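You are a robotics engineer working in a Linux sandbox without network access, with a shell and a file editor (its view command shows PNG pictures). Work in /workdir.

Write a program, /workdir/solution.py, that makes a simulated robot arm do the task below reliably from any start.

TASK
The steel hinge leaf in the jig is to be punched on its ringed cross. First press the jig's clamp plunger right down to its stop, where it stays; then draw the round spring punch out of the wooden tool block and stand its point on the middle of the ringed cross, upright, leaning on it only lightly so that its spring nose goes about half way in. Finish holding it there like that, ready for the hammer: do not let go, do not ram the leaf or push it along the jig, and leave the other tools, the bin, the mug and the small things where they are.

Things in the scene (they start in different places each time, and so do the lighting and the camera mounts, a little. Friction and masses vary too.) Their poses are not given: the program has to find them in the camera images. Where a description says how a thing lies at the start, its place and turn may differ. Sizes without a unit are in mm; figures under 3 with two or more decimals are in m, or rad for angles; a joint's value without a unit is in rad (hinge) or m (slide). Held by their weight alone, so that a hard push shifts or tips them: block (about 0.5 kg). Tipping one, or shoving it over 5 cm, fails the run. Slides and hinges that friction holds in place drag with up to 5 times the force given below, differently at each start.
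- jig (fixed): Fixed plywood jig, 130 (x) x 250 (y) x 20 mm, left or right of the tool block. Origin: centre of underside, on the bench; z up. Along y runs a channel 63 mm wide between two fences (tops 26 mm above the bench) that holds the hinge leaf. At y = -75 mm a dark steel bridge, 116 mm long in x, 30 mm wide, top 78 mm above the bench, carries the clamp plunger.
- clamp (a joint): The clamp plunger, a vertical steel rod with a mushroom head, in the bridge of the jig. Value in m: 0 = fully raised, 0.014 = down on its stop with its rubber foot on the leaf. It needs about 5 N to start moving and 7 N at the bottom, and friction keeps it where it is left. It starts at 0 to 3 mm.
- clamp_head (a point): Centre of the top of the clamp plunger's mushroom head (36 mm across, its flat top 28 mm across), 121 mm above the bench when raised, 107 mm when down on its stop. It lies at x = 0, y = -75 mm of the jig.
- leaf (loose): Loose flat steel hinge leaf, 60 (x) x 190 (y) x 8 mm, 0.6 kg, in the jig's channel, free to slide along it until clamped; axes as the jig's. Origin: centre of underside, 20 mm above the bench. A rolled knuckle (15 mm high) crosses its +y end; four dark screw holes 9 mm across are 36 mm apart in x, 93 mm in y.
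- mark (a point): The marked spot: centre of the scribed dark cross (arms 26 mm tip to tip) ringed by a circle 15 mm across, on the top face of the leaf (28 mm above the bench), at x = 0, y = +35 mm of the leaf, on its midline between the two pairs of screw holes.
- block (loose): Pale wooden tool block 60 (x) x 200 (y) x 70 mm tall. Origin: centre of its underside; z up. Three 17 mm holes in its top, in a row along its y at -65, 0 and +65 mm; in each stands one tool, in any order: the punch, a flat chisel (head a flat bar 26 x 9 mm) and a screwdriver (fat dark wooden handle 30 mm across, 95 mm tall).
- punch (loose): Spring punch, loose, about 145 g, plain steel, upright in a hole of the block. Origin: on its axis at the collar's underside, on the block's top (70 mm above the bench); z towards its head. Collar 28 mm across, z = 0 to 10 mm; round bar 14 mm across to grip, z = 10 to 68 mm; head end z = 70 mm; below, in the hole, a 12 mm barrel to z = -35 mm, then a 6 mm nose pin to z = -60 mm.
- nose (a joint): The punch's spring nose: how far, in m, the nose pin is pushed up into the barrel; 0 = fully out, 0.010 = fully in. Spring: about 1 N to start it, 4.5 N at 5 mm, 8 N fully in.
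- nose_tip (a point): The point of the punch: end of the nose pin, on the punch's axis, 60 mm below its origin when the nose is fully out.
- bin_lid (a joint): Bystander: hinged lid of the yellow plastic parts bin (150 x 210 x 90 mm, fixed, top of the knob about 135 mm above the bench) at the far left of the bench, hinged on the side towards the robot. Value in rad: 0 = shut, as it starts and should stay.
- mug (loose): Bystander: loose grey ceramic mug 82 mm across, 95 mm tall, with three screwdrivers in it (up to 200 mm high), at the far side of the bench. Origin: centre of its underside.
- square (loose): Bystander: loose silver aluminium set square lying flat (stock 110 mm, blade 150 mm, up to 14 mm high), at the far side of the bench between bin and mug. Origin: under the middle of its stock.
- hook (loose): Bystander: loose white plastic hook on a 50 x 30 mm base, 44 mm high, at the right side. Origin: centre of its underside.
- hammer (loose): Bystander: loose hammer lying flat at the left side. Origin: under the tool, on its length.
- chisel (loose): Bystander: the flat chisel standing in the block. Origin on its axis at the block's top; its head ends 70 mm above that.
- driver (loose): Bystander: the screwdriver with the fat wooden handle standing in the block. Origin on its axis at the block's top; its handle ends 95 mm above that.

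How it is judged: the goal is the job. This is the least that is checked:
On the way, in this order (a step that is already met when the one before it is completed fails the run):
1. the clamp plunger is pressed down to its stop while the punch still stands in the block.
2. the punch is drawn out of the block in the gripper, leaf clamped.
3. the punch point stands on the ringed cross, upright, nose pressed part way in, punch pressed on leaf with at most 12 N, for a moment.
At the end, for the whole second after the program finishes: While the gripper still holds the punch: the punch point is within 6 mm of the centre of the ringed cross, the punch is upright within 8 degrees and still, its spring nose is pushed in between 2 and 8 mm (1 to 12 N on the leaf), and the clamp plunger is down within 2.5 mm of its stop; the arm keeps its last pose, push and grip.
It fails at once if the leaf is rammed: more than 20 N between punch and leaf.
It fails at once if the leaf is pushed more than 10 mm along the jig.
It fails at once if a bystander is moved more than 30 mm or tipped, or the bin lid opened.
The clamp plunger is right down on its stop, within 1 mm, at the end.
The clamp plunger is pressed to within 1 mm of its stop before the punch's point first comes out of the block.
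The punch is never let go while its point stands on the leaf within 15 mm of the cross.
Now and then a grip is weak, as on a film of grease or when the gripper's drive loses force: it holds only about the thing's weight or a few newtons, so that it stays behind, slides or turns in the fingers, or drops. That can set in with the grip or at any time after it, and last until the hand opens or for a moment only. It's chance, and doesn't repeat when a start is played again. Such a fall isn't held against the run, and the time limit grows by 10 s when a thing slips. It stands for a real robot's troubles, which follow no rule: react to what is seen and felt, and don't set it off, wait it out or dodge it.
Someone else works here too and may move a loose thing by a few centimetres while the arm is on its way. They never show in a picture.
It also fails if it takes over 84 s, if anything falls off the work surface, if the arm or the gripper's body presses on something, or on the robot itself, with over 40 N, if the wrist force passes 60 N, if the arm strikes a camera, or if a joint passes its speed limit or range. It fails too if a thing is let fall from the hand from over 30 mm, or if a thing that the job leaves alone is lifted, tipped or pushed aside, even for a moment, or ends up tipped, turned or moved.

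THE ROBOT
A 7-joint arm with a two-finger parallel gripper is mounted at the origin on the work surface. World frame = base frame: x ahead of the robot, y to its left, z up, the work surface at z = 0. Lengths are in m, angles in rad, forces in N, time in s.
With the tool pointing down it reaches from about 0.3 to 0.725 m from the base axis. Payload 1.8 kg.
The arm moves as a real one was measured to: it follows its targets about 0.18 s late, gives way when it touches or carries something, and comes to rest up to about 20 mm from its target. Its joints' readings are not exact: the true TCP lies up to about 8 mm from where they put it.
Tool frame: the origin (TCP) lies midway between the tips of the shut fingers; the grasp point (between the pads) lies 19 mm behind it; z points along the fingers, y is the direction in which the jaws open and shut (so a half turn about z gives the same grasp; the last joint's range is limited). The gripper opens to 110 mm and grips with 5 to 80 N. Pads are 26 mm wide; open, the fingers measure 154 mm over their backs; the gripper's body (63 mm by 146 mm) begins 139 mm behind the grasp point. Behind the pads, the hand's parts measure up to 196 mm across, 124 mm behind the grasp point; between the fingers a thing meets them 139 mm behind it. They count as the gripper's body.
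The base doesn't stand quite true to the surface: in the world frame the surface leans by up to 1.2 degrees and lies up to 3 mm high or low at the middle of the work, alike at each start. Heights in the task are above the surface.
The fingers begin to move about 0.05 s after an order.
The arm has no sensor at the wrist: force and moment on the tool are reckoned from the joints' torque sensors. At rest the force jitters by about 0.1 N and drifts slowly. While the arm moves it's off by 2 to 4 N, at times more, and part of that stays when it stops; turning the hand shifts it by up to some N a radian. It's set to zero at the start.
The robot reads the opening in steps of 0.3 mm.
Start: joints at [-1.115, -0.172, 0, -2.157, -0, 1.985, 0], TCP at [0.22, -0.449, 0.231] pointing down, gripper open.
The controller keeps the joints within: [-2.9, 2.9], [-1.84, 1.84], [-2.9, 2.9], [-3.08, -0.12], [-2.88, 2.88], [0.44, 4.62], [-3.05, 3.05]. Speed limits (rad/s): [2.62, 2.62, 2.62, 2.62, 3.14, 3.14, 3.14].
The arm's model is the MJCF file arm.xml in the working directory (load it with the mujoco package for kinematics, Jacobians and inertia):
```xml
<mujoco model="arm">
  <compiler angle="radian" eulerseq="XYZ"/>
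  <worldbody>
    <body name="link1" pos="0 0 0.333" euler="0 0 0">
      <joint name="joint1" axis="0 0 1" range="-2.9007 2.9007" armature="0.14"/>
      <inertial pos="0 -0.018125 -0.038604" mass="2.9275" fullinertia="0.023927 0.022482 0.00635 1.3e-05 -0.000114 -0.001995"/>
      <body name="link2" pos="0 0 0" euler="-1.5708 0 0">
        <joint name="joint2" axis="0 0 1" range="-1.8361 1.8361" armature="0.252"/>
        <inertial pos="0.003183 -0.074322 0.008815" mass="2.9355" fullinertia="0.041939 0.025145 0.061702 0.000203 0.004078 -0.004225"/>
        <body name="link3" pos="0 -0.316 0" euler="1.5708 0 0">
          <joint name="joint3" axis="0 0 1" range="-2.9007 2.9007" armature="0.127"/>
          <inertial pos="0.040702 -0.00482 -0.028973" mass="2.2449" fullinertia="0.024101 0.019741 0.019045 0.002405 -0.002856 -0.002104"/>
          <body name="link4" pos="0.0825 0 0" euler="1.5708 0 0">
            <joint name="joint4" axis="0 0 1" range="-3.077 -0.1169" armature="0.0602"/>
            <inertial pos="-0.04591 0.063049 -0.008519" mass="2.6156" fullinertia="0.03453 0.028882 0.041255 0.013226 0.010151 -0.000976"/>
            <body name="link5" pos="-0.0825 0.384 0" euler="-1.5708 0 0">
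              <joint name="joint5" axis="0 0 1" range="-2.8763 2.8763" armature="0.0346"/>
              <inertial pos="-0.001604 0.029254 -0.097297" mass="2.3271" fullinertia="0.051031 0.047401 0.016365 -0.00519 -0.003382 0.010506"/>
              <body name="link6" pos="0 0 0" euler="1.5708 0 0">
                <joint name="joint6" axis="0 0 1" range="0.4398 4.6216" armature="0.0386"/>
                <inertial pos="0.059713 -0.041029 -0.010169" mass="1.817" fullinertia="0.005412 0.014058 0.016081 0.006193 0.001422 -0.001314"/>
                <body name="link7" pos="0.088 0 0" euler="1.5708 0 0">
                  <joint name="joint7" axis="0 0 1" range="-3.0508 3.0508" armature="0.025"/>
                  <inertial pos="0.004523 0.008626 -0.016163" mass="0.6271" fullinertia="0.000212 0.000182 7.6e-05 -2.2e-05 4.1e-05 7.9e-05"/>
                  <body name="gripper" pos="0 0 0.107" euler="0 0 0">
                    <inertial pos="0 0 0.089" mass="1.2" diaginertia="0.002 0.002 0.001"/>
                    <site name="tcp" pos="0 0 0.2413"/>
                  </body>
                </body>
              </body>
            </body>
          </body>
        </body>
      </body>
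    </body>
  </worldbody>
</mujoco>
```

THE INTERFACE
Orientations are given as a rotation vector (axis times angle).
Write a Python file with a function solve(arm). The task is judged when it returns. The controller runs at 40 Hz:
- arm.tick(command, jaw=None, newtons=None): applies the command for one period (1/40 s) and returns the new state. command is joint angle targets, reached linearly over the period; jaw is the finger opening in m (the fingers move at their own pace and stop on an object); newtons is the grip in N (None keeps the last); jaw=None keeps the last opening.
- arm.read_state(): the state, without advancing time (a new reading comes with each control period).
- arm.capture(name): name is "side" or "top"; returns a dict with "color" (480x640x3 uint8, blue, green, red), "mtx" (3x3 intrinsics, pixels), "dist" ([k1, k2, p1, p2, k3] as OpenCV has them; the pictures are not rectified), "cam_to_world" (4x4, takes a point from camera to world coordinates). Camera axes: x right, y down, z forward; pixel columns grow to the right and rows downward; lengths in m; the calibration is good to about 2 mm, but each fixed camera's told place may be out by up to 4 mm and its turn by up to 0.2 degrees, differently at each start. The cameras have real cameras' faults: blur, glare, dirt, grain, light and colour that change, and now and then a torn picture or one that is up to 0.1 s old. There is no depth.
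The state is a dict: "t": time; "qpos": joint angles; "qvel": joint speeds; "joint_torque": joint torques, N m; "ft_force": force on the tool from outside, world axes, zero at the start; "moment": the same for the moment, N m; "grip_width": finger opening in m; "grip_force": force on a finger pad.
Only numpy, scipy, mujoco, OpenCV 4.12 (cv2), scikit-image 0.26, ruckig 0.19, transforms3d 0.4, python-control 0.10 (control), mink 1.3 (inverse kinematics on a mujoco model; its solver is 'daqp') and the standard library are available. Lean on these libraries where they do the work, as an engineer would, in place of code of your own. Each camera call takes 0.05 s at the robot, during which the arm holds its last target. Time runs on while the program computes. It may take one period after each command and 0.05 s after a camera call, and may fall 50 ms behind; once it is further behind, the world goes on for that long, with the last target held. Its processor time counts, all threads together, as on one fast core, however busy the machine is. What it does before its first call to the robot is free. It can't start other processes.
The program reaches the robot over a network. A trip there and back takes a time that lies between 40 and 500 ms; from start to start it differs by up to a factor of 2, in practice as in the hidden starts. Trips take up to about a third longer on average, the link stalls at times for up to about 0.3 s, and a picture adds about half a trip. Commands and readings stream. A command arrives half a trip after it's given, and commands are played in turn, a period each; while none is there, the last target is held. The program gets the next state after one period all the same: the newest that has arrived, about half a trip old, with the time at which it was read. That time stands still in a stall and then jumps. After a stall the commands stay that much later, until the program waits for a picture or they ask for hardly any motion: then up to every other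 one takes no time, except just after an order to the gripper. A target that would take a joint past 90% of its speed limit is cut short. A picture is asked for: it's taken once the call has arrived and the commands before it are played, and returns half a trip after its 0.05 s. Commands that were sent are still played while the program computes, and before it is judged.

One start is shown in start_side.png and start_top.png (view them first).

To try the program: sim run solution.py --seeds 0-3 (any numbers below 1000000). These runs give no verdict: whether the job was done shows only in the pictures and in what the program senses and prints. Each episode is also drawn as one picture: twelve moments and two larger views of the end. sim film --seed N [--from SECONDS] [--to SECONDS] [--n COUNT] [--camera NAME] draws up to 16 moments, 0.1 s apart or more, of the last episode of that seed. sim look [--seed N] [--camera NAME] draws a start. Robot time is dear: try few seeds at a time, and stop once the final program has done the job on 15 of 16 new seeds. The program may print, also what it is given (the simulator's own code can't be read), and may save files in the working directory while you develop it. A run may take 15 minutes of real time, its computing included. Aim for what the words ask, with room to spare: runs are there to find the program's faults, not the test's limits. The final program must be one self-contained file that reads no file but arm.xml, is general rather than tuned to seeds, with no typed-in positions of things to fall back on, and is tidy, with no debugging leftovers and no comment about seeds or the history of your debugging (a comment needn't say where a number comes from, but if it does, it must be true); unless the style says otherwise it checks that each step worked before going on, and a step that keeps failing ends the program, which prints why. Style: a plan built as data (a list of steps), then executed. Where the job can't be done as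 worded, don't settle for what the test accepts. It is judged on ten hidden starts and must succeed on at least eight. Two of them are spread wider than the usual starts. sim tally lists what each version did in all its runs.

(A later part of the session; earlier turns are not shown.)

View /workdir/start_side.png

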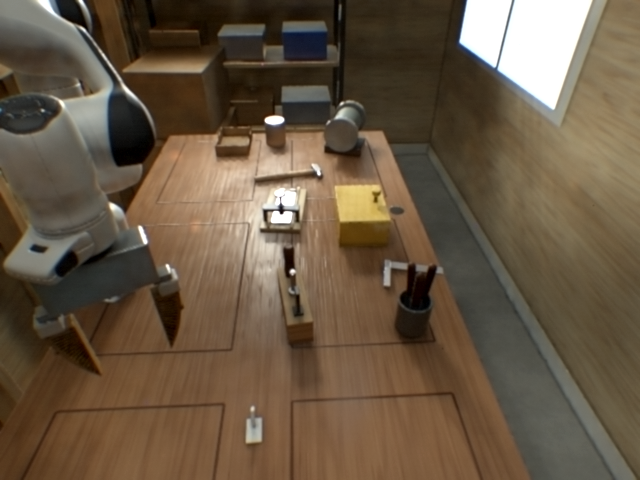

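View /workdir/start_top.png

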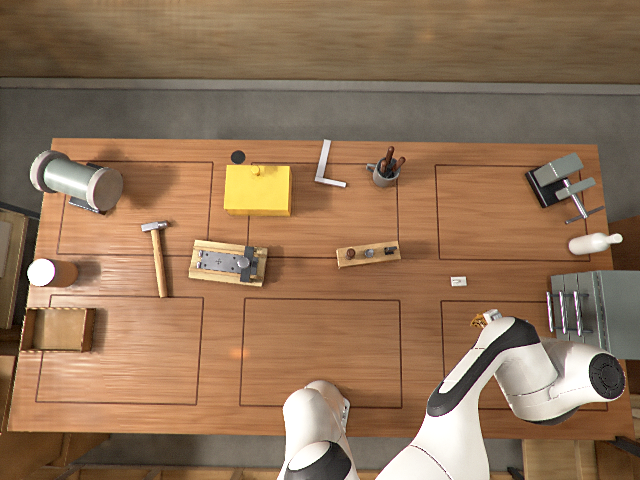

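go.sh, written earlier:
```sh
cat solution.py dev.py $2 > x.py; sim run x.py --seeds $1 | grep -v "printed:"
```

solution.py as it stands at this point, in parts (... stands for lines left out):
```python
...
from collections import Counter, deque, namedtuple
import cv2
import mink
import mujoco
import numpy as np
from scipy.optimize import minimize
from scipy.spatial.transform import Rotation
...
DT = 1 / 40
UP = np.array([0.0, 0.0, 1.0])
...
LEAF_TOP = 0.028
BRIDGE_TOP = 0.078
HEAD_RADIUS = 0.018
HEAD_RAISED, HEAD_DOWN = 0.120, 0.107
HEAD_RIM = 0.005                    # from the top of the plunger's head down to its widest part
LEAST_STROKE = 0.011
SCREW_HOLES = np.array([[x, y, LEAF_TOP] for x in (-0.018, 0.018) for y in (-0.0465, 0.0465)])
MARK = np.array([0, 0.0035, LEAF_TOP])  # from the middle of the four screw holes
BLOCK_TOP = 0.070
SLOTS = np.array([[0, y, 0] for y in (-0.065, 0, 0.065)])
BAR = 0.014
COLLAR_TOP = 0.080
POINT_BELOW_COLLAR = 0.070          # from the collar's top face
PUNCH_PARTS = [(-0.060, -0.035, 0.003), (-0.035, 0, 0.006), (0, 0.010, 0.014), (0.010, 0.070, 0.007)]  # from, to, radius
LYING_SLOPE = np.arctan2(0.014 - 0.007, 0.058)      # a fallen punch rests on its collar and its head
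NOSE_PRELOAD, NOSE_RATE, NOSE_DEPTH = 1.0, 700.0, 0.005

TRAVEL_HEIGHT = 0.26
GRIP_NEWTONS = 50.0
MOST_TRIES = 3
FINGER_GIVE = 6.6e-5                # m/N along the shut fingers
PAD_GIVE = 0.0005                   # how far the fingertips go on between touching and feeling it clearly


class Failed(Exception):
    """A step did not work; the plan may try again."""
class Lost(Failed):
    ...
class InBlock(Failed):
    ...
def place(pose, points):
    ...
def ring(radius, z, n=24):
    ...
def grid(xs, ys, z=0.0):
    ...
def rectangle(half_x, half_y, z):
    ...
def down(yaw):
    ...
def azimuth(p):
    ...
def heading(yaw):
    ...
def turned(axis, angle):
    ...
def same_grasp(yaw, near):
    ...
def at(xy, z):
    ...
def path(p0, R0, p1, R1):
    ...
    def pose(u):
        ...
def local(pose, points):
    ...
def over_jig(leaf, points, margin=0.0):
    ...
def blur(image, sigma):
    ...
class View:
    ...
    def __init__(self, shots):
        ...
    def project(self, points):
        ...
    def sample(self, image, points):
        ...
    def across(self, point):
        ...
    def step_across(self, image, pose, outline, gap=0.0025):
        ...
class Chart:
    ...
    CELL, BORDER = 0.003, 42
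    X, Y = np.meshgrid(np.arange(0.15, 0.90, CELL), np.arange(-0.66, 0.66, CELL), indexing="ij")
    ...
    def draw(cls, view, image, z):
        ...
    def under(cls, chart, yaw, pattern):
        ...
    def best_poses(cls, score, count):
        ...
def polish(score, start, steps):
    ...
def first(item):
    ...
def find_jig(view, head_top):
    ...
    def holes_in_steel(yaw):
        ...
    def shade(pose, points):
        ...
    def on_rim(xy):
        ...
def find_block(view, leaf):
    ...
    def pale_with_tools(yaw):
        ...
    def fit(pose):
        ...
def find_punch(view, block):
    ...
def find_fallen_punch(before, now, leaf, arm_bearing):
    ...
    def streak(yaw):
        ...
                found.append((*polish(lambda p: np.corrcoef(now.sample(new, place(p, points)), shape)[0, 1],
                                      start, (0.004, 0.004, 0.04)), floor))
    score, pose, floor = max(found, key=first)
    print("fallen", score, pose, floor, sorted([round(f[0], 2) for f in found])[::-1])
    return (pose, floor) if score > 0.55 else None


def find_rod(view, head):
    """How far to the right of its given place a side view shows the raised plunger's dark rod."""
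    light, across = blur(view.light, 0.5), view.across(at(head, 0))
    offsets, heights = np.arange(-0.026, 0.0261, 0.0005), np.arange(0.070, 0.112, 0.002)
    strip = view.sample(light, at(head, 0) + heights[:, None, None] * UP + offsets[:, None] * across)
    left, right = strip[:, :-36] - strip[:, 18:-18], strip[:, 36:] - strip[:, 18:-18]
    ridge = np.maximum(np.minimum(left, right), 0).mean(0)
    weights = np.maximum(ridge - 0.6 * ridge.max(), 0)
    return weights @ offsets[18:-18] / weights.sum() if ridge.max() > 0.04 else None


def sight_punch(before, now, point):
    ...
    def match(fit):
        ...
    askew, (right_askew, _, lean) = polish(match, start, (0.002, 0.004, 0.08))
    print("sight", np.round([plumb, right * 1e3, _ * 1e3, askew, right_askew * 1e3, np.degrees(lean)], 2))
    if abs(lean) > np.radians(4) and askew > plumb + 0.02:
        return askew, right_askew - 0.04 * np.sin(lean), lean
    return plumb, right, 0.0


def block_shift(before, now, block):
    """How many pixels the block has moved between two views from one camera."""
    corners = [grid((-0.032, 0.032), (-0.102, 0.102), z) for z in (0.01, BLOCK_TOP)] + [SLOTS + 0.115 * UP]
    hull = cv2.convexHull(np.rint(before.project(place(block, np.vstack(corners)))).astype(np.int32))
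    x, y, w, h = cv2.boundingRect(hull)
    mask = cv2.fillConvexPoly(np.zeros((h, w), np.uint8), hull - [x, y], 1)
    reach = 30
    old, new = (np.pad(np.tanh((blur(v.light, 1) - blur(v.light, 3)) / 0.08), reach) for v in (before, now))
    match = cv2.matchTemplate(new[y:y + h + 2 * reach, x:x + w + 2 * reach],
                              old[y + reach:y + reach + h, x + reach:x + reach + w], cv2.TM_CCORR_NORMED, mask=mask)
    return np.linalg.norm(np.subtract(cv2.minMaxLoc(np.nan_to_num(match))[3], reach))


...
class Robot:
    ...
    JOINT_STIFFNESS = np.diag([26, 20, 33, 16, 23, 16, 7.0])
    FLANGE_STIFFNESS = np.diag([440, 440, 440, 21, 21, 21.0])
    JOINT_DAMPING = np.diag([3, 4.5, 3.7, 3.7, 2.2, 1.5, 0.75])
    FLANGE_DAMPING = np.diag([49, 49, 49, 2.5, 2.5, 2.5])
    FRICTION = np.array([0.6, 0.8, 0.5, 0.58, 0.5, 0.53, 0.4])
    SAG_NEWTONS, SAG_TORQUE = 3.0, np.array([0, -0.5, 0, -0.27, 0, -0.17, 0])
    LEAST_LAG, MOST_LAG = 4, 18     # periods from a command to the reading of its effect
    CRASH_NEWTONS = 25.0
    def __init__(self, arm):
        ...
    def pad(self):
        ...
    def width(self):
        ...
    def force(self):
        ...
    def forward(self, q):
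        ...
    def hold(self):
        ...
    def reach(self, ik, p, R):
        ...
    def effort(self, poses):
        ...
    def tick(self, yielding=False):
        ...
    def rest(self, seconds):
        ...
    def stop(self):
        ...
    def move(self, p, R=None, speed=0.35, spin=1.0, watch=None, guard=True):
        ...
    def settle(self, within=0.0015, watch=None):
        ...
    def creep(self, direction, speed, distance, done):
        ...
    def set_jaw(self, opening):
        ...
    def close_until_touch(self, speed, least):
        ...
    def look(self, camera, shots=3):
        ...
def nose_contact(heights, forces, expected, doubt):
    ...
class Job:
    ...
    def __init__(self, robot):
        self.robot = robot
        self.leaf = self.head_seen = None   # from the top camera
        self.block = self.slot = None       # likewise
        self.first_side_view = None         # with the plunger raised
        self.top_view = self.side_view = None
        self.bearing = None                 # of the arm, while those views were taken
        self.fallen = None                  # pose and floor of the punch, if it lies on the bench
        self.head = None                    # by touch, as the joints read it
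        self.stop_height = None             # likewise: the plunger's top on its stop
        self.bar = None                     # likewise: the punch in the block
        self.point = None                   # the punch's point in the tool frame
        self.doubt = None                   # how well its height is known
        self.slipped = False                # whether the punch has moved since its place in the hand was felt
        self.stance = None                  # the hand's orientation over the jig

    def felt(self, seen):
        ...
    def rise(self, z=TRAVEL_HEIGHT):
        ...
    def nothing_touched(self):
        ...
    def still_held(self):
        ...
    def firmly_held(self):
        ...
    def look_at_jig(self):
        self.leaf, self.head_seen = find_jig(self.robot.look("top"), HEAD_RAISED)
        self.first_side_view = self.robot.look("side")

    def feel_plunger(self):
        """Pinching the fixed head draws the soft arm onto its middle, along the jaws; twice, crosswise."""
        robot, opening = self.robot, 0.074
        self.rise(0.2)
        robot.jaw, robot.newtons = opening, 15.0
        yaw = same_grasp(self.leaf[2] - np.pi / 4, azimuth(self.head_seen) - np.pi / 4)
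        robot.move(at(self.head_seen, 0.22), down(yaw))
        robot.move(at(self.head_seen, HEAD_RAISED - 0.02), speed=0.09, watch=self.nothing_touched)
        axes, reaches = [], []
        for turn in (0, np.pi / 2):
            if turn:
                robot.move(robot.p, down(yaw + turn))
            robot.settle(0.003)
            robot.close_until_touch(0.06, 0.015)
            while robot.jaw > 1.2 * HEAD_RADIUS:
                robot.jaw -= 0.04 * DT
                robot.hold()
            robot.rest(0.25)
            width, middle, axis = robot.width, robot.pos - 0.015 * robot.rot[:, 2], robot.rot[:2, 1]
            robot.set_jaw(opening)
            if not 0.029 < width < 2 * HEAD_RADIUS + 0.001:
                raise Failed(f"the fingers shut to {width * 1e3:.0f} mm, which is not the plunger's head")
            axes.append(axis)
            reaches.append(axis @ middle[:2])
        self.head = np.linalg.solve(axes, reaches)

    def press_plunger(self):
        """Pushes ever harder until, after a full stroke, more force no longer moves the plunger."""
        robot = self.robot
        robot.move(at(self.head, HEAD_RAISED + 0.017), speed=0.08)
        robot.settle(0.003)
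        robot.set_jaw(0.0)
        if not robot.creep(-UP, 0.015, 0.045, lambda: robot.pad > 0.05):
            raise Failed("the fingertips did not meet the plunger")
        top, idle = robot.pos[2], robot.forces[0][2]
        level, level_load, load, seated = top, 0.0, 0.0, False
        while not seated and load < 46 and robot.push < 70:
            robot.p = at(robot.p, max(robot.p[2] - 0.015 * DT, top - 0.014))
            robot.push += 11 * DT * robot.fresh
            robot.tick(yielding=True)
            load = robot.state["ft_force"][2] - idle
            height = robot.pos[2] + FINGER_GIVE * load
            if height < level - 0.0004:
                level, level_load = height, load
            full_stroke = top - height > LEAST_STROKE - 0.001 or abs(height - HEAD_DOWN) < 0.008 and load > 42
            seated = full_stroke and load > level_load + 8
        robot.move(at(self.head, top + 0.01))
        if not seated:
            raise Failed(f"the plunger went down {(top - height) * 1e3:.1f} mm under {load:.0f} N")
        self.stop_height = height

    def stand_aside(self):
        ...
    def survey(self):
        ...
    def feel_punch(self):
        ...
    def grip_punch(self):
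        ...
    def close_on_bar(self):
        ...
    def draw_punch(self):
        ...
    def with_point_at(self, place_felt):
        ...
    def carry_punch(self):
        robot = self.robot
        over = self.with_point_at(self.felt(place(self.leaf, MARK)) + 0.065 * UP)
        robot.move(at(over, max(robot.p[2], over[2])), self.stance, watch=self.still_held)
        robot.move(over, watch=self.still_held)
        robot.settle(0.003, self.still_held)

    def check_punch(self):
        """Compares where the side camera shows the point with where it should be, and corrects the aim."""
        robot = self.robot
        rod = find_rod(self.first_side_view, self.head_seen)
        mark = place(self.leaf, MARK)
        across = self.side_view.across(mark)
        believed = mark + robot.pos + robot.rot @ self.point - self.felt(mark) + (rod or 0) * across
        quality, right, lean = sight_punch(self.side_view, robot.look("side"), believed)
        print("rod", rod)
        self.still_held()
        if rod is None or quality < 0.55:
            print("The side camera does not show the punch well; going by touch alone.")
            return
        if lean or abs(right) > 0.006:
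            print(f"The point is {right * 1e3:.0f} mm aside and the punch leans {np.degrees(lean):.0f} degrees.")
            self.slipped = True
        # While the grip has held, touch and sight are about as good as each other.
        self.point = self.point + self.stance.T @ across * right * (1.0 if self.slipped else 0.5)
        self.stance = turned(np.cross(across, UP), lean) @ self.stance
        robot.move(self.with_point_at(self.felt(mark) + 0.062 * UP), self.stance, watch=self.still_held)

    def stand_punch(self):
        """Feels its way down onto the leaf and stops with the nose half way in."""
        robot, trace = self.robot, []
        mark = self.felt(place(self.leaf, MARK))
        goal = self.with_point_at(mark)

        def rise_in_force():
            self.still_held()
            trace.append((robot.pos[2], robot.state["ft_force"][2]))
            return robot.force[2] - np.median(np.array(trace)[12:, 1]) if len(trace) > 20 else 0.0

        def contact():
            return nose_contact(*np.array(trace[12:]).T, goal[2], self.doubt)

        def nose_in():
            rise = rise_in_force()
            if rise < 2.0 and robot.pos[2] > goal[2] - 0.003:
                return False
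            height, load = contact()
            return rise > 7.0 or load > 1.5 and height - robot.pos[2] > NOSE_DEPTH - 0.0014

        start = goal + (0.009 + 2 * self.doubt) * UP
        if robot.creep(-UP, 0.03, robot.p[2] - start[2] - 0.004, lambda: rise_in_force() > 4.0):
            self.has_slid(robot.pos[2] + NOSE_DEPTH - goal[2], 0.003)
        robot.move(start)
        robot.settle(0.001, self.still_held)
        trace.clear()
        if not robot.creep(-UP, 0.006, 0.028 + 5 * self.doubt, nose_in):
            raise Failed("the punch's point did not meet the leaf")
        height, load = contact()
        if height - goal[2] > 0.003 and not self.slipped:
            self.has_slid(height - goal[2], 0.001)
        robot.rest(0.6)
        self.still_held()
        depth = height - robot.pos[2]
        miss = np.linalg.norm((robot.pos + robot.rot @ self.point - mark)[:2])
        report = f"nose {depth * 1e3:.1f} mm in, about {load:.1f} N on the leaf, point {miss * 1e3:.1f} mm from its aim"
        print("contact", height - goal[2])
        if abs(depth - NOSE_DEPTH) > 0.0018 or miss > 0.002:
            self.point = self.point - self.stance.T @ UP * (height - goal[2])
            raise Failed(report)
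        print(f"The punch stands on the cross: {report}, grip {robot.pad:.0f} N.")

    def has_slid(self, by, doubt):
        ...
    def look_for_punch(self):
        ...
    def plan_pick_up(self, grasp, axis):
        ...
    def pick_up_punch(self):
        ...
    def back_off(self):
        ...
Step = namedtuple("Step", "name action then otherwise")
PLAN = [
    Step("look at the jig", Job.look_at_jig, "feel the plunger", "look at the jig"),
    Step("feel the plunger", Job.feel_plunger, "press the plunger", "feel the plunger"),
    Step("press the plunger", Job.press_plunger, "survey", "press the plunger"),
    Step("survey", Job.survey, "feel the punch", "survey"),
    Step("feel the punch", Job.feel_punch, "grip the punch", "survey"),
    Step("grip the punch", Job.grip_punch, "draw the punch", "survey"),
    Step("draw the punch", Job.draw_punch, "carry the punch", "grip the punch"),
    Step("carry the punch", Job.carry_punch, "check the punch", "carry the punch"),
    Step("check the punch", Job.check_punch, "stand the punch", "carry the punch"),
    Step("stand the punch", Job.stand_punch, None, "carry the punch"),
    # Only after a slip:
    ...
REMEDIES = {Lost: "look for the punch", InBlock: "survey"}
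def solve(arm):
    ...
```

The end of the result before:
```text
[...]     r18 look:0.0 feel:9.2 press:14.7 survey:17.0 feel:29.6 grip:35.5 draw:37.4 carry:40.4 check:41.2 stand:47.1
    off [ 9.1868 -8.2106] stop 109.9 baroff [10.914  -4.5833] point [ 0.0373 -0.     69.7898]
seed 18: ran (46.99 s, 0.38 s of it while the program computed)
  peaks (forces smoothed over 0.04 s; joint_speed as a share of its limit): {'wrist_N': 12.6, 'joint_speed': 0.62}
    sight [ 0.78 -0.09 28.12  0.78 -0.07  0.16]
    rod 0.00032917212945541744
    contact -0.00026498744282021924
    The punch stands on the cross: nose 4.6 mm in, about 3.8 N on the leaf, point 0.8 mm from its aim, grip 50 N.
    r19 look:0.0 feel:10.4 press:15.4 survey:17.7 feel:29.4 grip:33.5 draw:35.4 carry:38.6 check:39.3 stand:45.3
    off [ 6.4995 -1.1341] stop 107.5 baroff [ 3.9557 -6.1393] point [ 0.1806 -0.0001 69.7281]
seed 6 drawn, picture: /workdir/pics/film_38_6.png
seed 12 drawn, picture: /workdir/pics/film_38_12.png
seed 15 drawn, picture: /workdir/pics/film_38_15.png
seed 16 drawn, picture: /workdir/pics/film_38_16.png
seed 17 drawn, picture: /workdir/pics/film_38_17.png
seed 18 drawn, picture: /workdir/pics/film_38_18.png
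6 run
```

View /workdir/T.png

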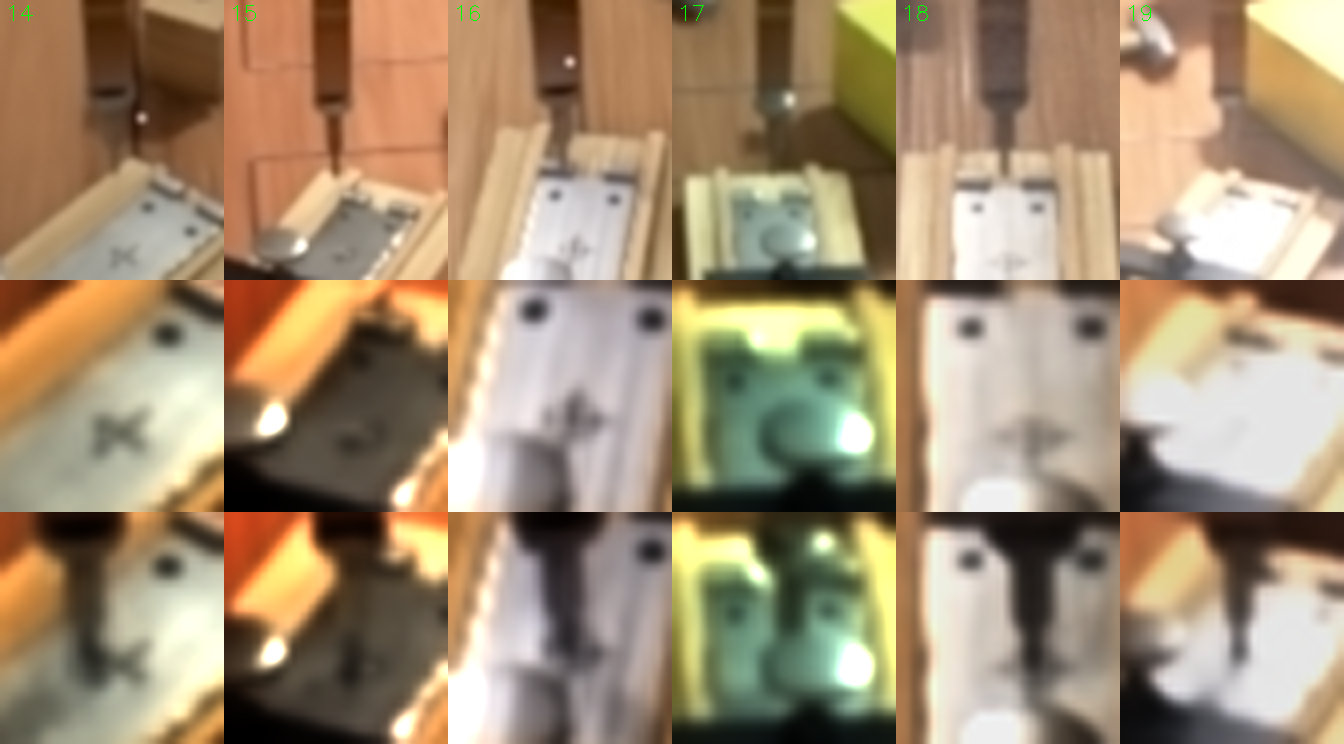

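```bash
cd /workdir; cat > t4.py <<'E'
import pickle
from solution import *
R=[]
for k in (14,15,16,17,18,19):
    L,P,I=pickle.load(open(f'd/r{k}.pkl','rb')); j=I[-1][2]; S=[p for p in P if p[1]=='side']; h=j['head_seen']; v=View(S[0][5]); e=find_rod(v,h); m=place(j['leaf'],MARK)
    def strip(v,p,z0,z1,img=None):
        Z,X=np.meshgrid(np.arange(z1,z0,-.0004),np.arange(-.05,.05,.0004),indexing='ij')
        im=(np.exp(v.sample(v.log if img is None else img,at(p,0)+Z[...,None]*UP+(X[...,None]+e)*v.across(at(p,0))))-12).clip(0,255).astype('u1'); im[::6,125]=(0,0,255); return im
    c=View([p for p in P if p[0].startswith('check')][0][5]); b=View(S[1][5]); d=c.log-b.log; d-=np.median(d,(0,1))
    R.append(np.vstack([strip(v,h,.02,.135),strip(v,m,-.01,.06),strip(View(P[-1][5]),m,-.01,.1),strip(c,m,.07,.2),strip(c,m,.07,.2,d*1.5+np.log(140.).astype('f4'))]))
cv2.imwrite('T.png',np.hstack(R))
E
python t4.py
```

View /workdir/T.png

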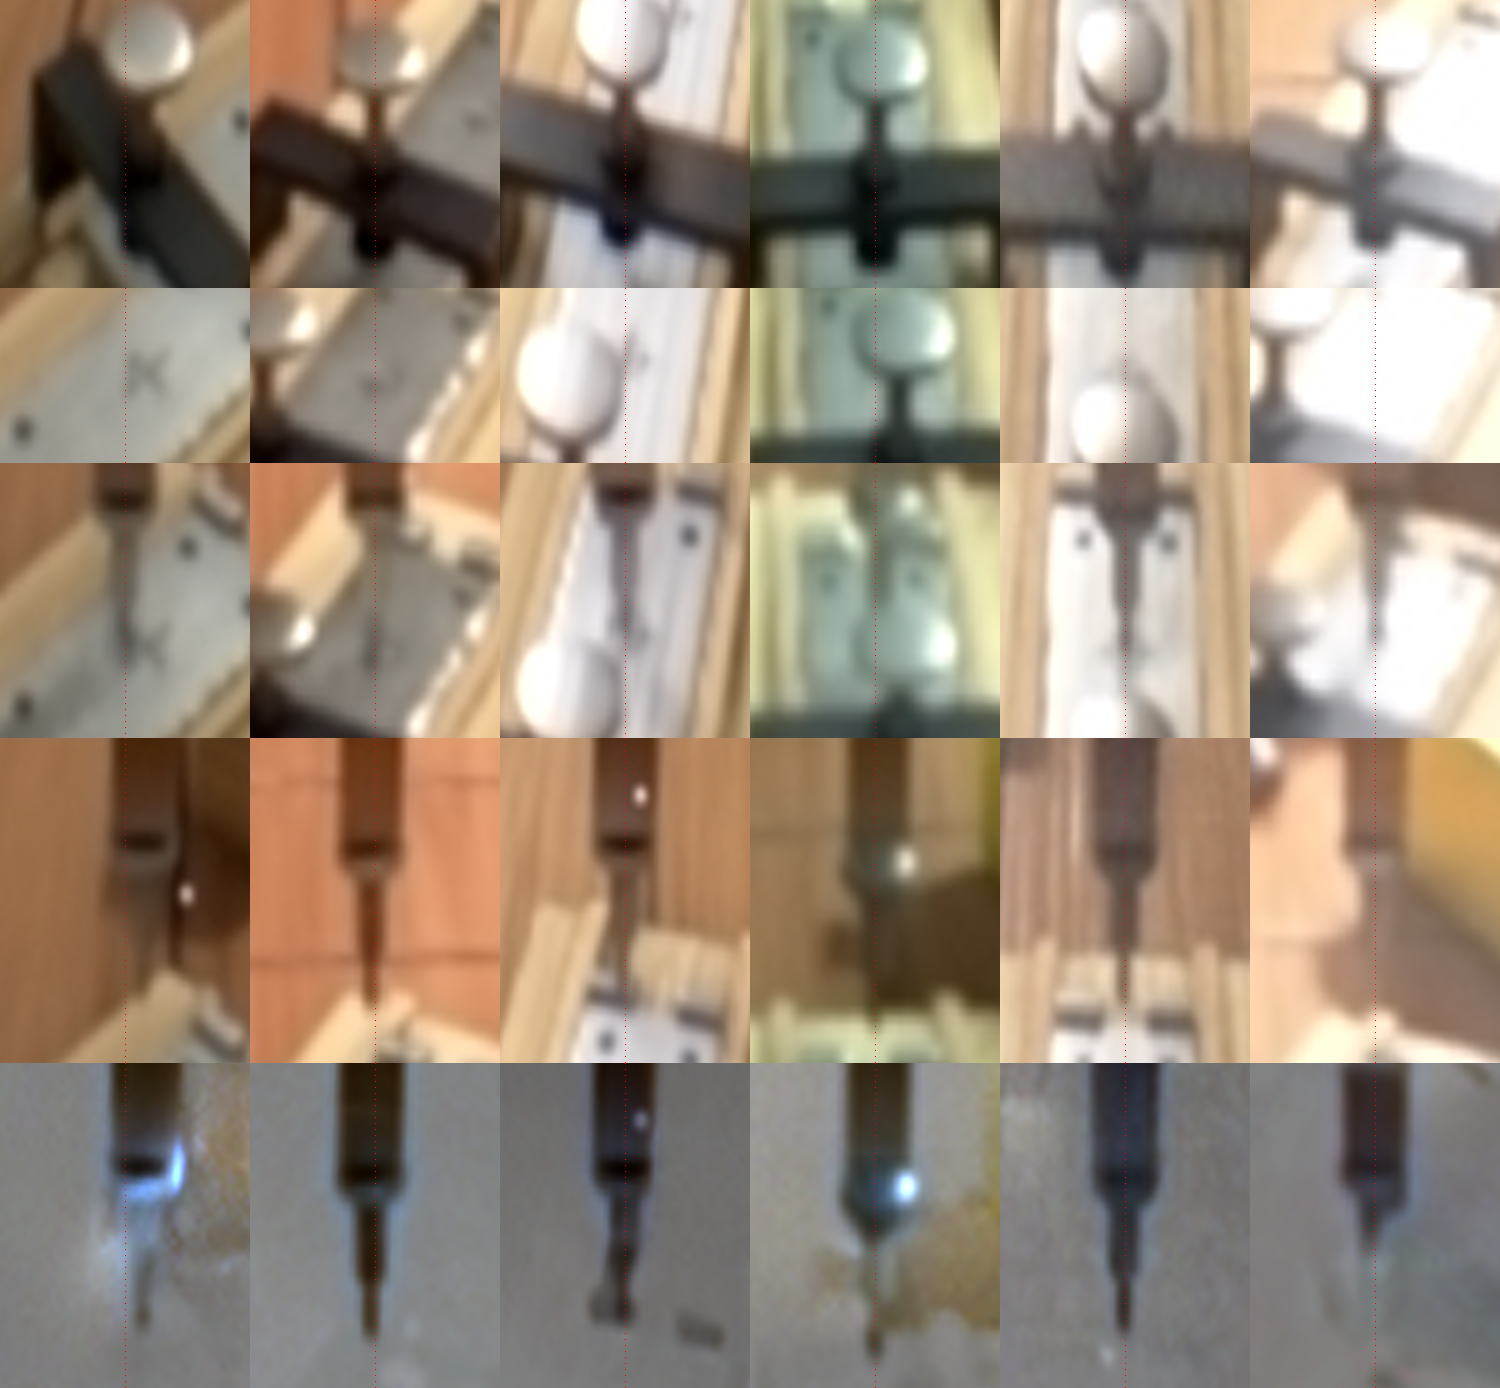

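```bash
cd /workdir; cat > t5.py <<'E'
import pickle
from solution import *
R=[]
D=[]
for k in (6,10,12,8):
    o=pickle.load(open(f'd/g{k}.pkl','rb')); D.append((View([c for n,c in o if n=='top']),View([c for n,c in o if n=='side'])))
for k in (14,18):
    L,P,I=pickle.load(open(f'd/r{k}.pkl','rb')); D.append((View(P[0][5]),View(P[1][5])))
for t,v in D:
    leaf,h=find_jig(t,.12); dark=blur(v.light,2.2)-blur(v.light,.8); a=v.across(place(leaf,MARK)); H=place(leaf,SCREW_HOLES)[[1,3]]
    f=lambda d:v.sample(dark,H+d[0]*a+d[1]*UP).mean()
    d=polish(f,max(grid(np.arange(-.01,.01,.002),np.arange(-.016,.008,.002))[:,:2],key=f),(.001,.001))[1]; print(np.round(d*1e3,1),'rod %.1f'%(find_rod(v,h)*1e3),local(leaf,at(h,0))[:2]*1e3)
    col=[]
    for w,s,z in((v,d[0]*a+d[1]*UP,6),(t,0,8)):
      im=cv2.resize((np.exp(w.log)-12).astype('u1'),None,fx=z,fy=z,interpolation=cv2.INTER_CUBIC)
      for u in w.project(np.vstack([place(leaf,SCREW_HOLES),place(leaf,[MARK]),place((*h,0),ring(.018,.115)),[at(h,.04)]])+s): cv2.circle(im,tuple(np.rint((u+.5)*z-.5).astype(int)),1,(0,0,255),-1)
      u=(w.project(place(leaf,[0,-.04,.06]))*z).astype(int); col.append(im[u[1]-220:u[1]+220,u[0]-280:u[0]+280] if w is v else im[u[1]-130:u[1]+130,u[0]-280:u[0]+280])
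    R.append(np.vstack(col))
cv2.imwrite('T.png',np.vstack([np.hstack(R[:3]),np.hstack(R[3:])]))
E
python t5.py
```

View /workdir/T.png

```text
[-0.   3.3] rod -0.7 [  0.93306695 -88.67396302]
[ 3.8 -0.1] rod 4.6 [   1.10041942 -115.59895167]
[4.7 0.6] rod 0.9 [   2.04956303 -100.30243676]
[ 0.7 -3.7] rod 0.2 [  1.13599578 -94.92697861]
[ 0.4 -2.9] rod -8.4 [   1.04718772 -114.70002925]
[ 6. -4.] rod 5.7 [  0.82303537 -96.27775918]
```

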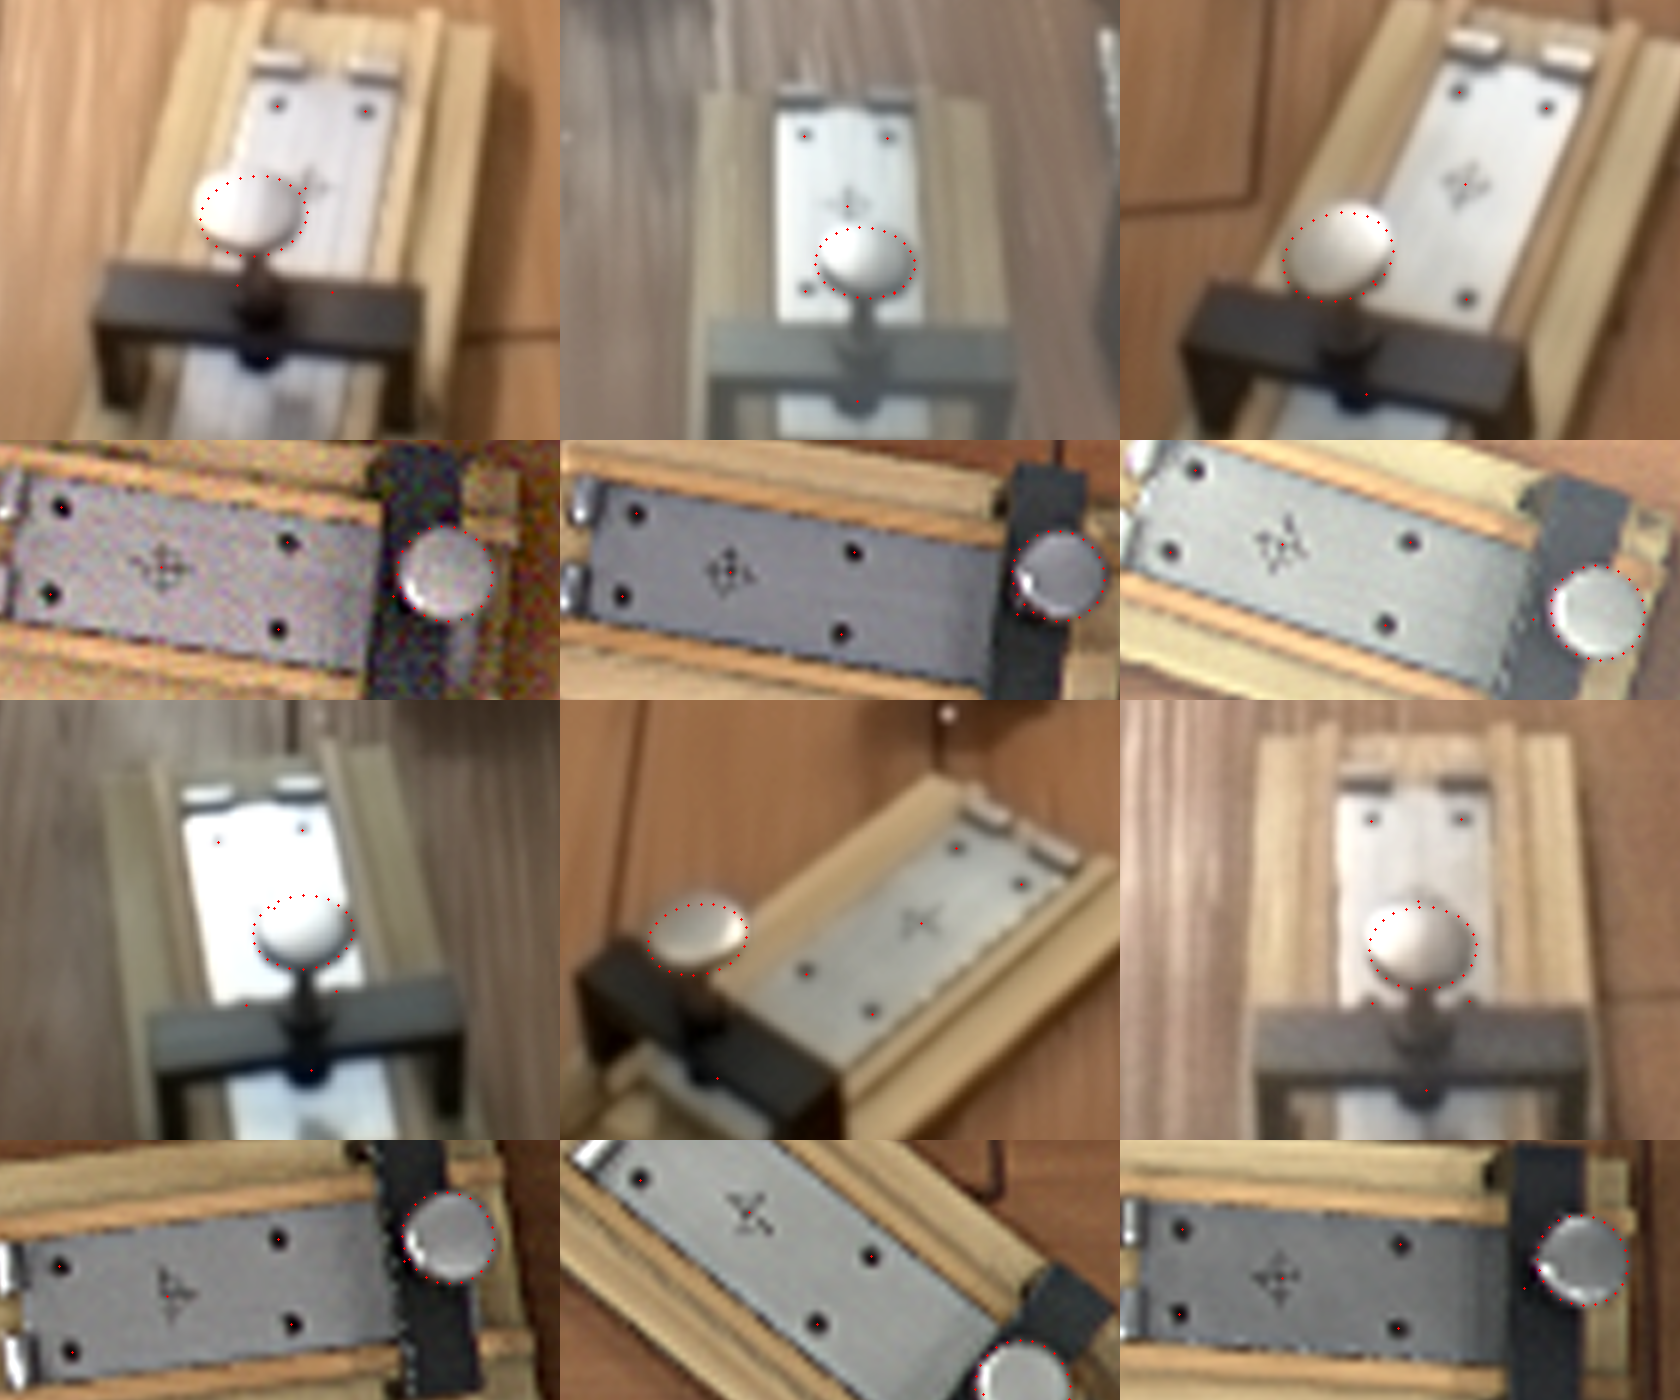

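```bash
cd /workdir; python - <<'E'
exec(open('ed.py').read())
between("def find_rod(","def block_shift(",'''def novelty(before, now):
    """0..1 for each pixel: how much it has changed, apart from the lighting as a whole."""
    change = blur(now.log - before.log, 0.6)
    change = np.linalg.norm(change - np.median(change, (0, 1)), axis=2)
    return change / (change + 0.2)


def sight_fingers(before, now, tcp):
    """How far to the right of `tcp` a side view shows the upright fingers, seen from their back."""
    offsets, heights = np.arange(-0.040, 0.0401, 0.0005), np.arange(0.015, 0.06, 0.003)
    points = tcp + heights[:, None, None] * UP + offsets[:, None] * now.across(tcp)
    profile = now.sample(novelty(before, now), points).mean(0)
    band = np.where(abs(np.arange(-0.018, 0.0181, 0.0005)) < 0.012, 1.0, -2.0)
    return offsets[np.correlate(profile, band - band.mean(), "valid").argmax() + len(band) // 2]


def sight_punch(before, now, point):
    """Matches the outline of the held punch, from the collar down, to what is new in a side view.

    Gives the quality of the match, how far right of `point` the punch's point is, and its lean to the right.
    """
    new, across, sight = novelty(before, now), now.across(point), point - now.pose[:3, 3]
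    squash = -sight[2] / np.linalg.norm(sight[:2])
    x, z = np.meshgrid(np.arange(-0.021, 0.0211, 0.0015), np.arange(-0.075, 0.003, 0.0015))
    shape = np.zeros(x.shape, bool)
    for start, end, radius in PUNCH_PARTS:
        shape |= np.hypot(x, (z - np.clip(z, start, end)) / squash) < radius
    shape = blur(shape.astype(np.float32), 2)
    shape -= shape.mean(1, keepdims=True)

    def match(fit):
        right, up, lean = fit       # of the barrel's middle, 40 mm above the point
        c, s = np.cos(lean), np.sin(lean)
        points = (point + (right + c * x + s * (z + 0.02))[..., None] * across
                  + (min(up, 0.008) + 0.04 - s * x + c * (z + 0.02))[..., None] * UP)
        seen = now.sample(new, points)
        return np.corrcoef((seen - seen.mean(1, keepdims=True)).ravel(), shape.ravel())[0, 1]

    start = max(grid(np.arange(-0.021, 0.022, 0.003), np.arange(-0.048, 0.009, 0.008)), key=match)
    plumb, (right, _) = polish(lambda fit: match((*fit, 0)), start[:2], (0.002, -0.004))
    askew, (right_askew, _, lean) = polish(match, start, (0.002, -0.004, 0.08))
    print("sight", np.round([plumb, right * 1e3, _ * 1e3, askew, right_askew * 1e3, np.degrees(lean)], 2))
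    if abs(lean) > np.radians(4) and askew > plumb + 0.03:
        return askew, right_askew - 0.04 * np.sin(lean), lean
    return plumb, right, 0.0


''')
rep('self.first_side_view = self.robot.look("side")','self.side_view = self.robot.look("side")')
rep("        self.first_side_view = None         # with the plunger raised\n","")
rep("        self.bar = None ","        self.side_shift = None              # of the side camera's picture against the joints' reading\n        self.bar = None ")
rep("likewise: the punch in the block","by touch: the punch in the block")
rep('''        yaw = same_grasp(self.leaf[2] - np.pi / 4, azimuth(self.head_seen) - np.pi / 4)
        robot.move(at(self.head_seen, 0.22), down(yaw))
''','''        square = azimuth(self.side_view.across(at(self.head_seen, 0)))
        yaws = same_grasp(square + np.pi / 2, azimuth(self.head_seen)), square
        robot.move(at(self.head_seen, 0.22), down(yaws[0]))
''')
rep('''        for turn in (0, np.pi / 2):
            if turn:
                robot.move(robot.p, down(yaw + turn))
''','''        for yaw in yaws:
            if axes:
                robot.move(robot.p, down(yaw))
''')
rep('''        robot.set_jaw(0.0)
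''','''        robot.set_jaw(0.0)
        self.side_shift = sight_fingers(self.side_view, robot.look("side"), robot.pos)
''')
between("    def check_punch","    def stand_punch",'''    def check_punch(self):
        """Looks at the punch from the side. The aim by touch stands unless the punch has slipped."""
        robot = self.robot
        mark = self.felt(place(self.leaf, MARK))
        across = self.side_view.across(mark)
        # The side camera was tied to the arm at the plunger; the arm's own error turns on the way here.
        drift = mark - place(self.leaf, MARK) - at(self.head - self.head_seen, self.stop_height - HEAD_DOWN)
        believed = robot.pos + robot.rot @ self.point + self.side_shift * across - drift
        quality, right, lean = sight_punch(self.side_view, robot.look("side"), believed)
        print("shift", self.side_shift)
        self.still_held()
        if quality > 0.8 and (lean or abs(right) > 0.005):
            self.slipped = True
        if self.slipped and quality > 0.6:
            print(f"The point is {right * 1e3:.0f} mm aside, the punch leans {np.degrees(lean):.0f} degrees; correcting.")
            self.point = self.point + self.stance.T @ across * right
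            self.stance = turned(np.cross(across, UP), lean) @ self.stance
            robot.move(self.with_point_at(mark + HOVER * UP), self.stance, watch=self.still_held)

''')
rep("+ 0.065 * UP)\n        robot.move(at(over","+ HOVER * UP)\n        robot.move(at(over")
rep("TRAVEL_HEIGHT = 0.26\n","TRAVEL_HEIGHT = 0.26\nHOVER = 0.065                       # of the point over the leaf: more than the punch can slide in the grip\n")
save()
E
cat > t6.py <<'E'
import pickle
from solution import *
for k in (14,15,16,17,18,19):
    L,P,I=pickle.load(open(f'd/r{k}.pkl','rb')); j=[i for i in I if i[0].startswith('carry')][0][2]; S=[p for p in P if p[1]=='side']; c=[p for p in P if p[0].startswith('check')][0]
    b,n=View(S[1][5]),View(c[5]); e=sight_fingers(b,n,c[3]); print(k,round(e*1e3,1),end=' ')
    sight_punch(b,n,c[3]+c[4]@j['point']+e*n.across(c[3]))
E
python t6.py
cat > inj.py <<'E'

def inject(job):
    if not getattr(inject,'done',0):
        inject.done=1; h=Robot.hold; n=[int(abs(job.leaf[0]*1e5))%22+22]
        def hold2(s):
            n[0]-=1
            if n[0]==0: s.jaw=.03
            if n[0]==-8: s.jaw=0
            h(s)
        Robot.hold=hold2
    Job.carry_punch(job)
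PLAN[7]=wrap(PLAN[7]._replace(action=inject))
E
sh go.sh 15,16,19 inj.py
```

```text
14 -4.5 sight [  0.59  -2.79 -38.04   0.62  -3.05  -7.5 ]
15 -5.0 sight [ 0.95 -0.33 -4.4   0.96 -0.48 -0.89]
16 -3.0 sight [0.89 0.43 3.91 0.89 0.58 1.88]
17 -8.5 sight [ 0.57  0.56 -6.61  0.57  0.41 -1.98]
18 -4.5 sight [ 0.95 -0.86  1.2   0.95 -0.8   0.24]
19 -6.0 sight [  0.63   0.1   10.8    0.69   2.46 -12.16]
seed 15: ran (66.53 s, 2.43 s of it while the program computed)
  peaks (forces smoothed over 0.04 s; joint_speed as a share of its limit): {'wrist_N': 13.67, 'joint_speed': 0.83}
    35.0 s, carry the punch: the punch has slipped out of the fingers
    fallen 0.7265927897093519 [ 0.4174 -0.2043  0.9488] 0.028 [np.float64(0.73), np.float64(0.73), np.float64(0.73), np.float64(0.73), np.float64(0.73), np.float64(0.72), np.float64(0.71), np.float64(0.71), np.float64(0.71), np.float64(0.71), np.float64(0.71), np.float64(0.71)]
    46.8 s, pick the punch up: the fingers shut to 20 mm, which is not the punch's bar
    fallen 0.7390117025010802 [ 0.4363 -0.1805  4.1527] 0.028 [np.float64(0.74), np.float64(0.74), np.float64(0.74), np.float64(0.73), np.float64(0.73), np.float64(0.73), np.float64(0.73), np.float64(0.73), np.float64(0.73), np.float64(0.73), np.float64(0.73), np.float64(0.73)]
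    55.5 s, pick the punch up: a finger met something on the way down
    fallen 0.734300310107575 [ 0.4367 -0.1803  4.1456] 0.028 [np.float64(0.73), np.float64(0.73), np.float64(0.73), np.float64(0.73), np.float64(0.73), np.float64(0.73), np.float64(0.72), np.float64(0.72), np.float64(0.72), np.float64(0.72), np.float64(0.72), np.float64(0.72)]
    64.2 s, pick the punch up: a finger met something on the way down
    Giving up: 'pick the punch up' has failed 3 times.
    r21 look:0.0 feel:8.6 press:13.6 survey:15.9 feel:27.4 grip:31.9 draw:33.8 carry:35.0 look:37.6 pick:46.8 look:50.6 pick:55.5 look:59.0 pick:64.2
    off [ 3.352  -3.4303] stop 110.8 baroff [ 6.0702 -0.3587] point [-0.1499 -0.     69.8261]
seed 16: ran (72.92 s, 2.26 s of it while the program computed)
  peaks (forces smoothed over 0.04 s; joint_speed as a share of its limit): {'wrist_N': 13.59, 'joint_speed': 0.73}
    35.2 s, carry the punch: the punch has slipped out of the fingers
    fallen 0.746254529082381 [0.4993 0.1052 4.2553] 0.028 [np.float64(0.75), np.float64(0.75), np.float64(0.75), np.float64(0.75), np.float64(0.75), np.float64(0.69), np.float64(0.69), np.float64(0.69), np.float64(0.69), np.float64(0.69), np.float64(0.69), np.float64(0.58)]
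    47.0 s, pick the punch up: the fingers found nothing between them
    fallen 0.7419676326001065 [0.4996 0.1057 4.2465] 0.028 [np.float64(0.74), np.float64(0.74), np.float64(0.74), np.float64(0.74), np.float64(0.74), np.float64(0.71), np.float64(0.71), np.float64(0.71), np.float64(0.71), np.float64(0.71), np.float64(0.61), np.float64(0.57)]
    60.0 s, pick the punch up: the fingers found nothing between them
    fallen 0.7553155463430947 [0.4999 0.1063 4.2476] 0.028 [np.float64(0.76), np.float64(0.76), np.float64(0.76), np.float64(0.76), np.float64(0.76), np.float64(0.7), np.float64(0.7), np.float64(0.7), np.float64(0.7), np.float64(0.7), np.float64(0.7), np.float64(0.59)]
    70.6 s, pick the punch up: the fingers found nothing between them
    Giving up: 'pick the punch up' has failed 3 times.
    r22 look:0.0 feel:9.4 press:14.5 survey:16.7 feel:28.4 grip:32.2 draw:34.1 carry:35.2 look:37.9 pick:47.0 look:51.4 pick:60.0 look:63.9 pick:70.6
    off [9.5883 1.2889] stop 108.4 baroff [9.1    1.5976] point [ 0.3161 -0.     69.9225]
seed 19: ran (46.08 s, 1.82 s of it while the program computed)
  peaks (forces smoothed over 0.04 s; joint_speed as a share of its limit): {'wrist_N': 12.92, 'joint_speed': 0.63}
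    36.3 s, carry the punch: the punch has slipped out of the fingers
    fallen 0.9530622409419671 [0.653  0.4325 4.2824] 0.0 [np.float64(0.95), np.float64(0.95), np.float64(0.95), np.float64(0.95), np.float64(0.95), np.float64(0.95), np.float64(0.9), np.float64(0.9), np.float64(0.9), np.float64(0.9), np.float64(0.9), np.float64(0.9)]
    38.9 s, pick the punch up: the fallen punch lies where the hand cannot take it
    fallen 0.9525650554328078 [0.653  0.4326 4.2828] 0.0 [np.float64(0.95), np.float64(0.95), np.float64(0.95), np.float64(0.95), np.float64(0.95), np.float64(0.95), np.float64(0.9), np.float64(0.9), np.float64(0.9), np.float64(0.9), np.float64(0.9), np.float64(0.9)]
    41.0 s, pick the punch up: the fallen punch lies where the hand cannot take it
    fallen 0.9526299723652932 [0.653  0.4325 4.2835] 0.0 [np.float64(0.95), np.float64(0.95), np.float64(0.95), np.float64(0.95), np.float64(0.95), np.float64(0.95), np.float64(0.9), np.float64(0.9), np.float64(0.9), np.float64(0.9), np.float64(0.9), np.float64(0.9)]
    42.9 s, pick the punch up: the fallen punch lies where the hand cannot take it
    Giving up: 'pick the punch up' has failed 3 times.
    r20 look:0.0 feel:9.7 press:14.8 survey:17.2 feel:29.2 grip:33.0 draw:34.9 carry:36.3 look:38.9 pick:38.9 look:41.0 pick:41.0 look:42.9 pick:42.9
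    off [ 4.3462 -3.7024] stop 107.6 baroff [ 2.6028 -7.3208] point [ 0.122  -0.     69.7033]
seed 15 drawn, picture: /workdir/pics/film_41_15.png
seed 16 drawn, picture: /workdir/pics/film_41_16.png
seed 19 drawn, picture: /workdir/pics/film_41_19.png
3 run
```

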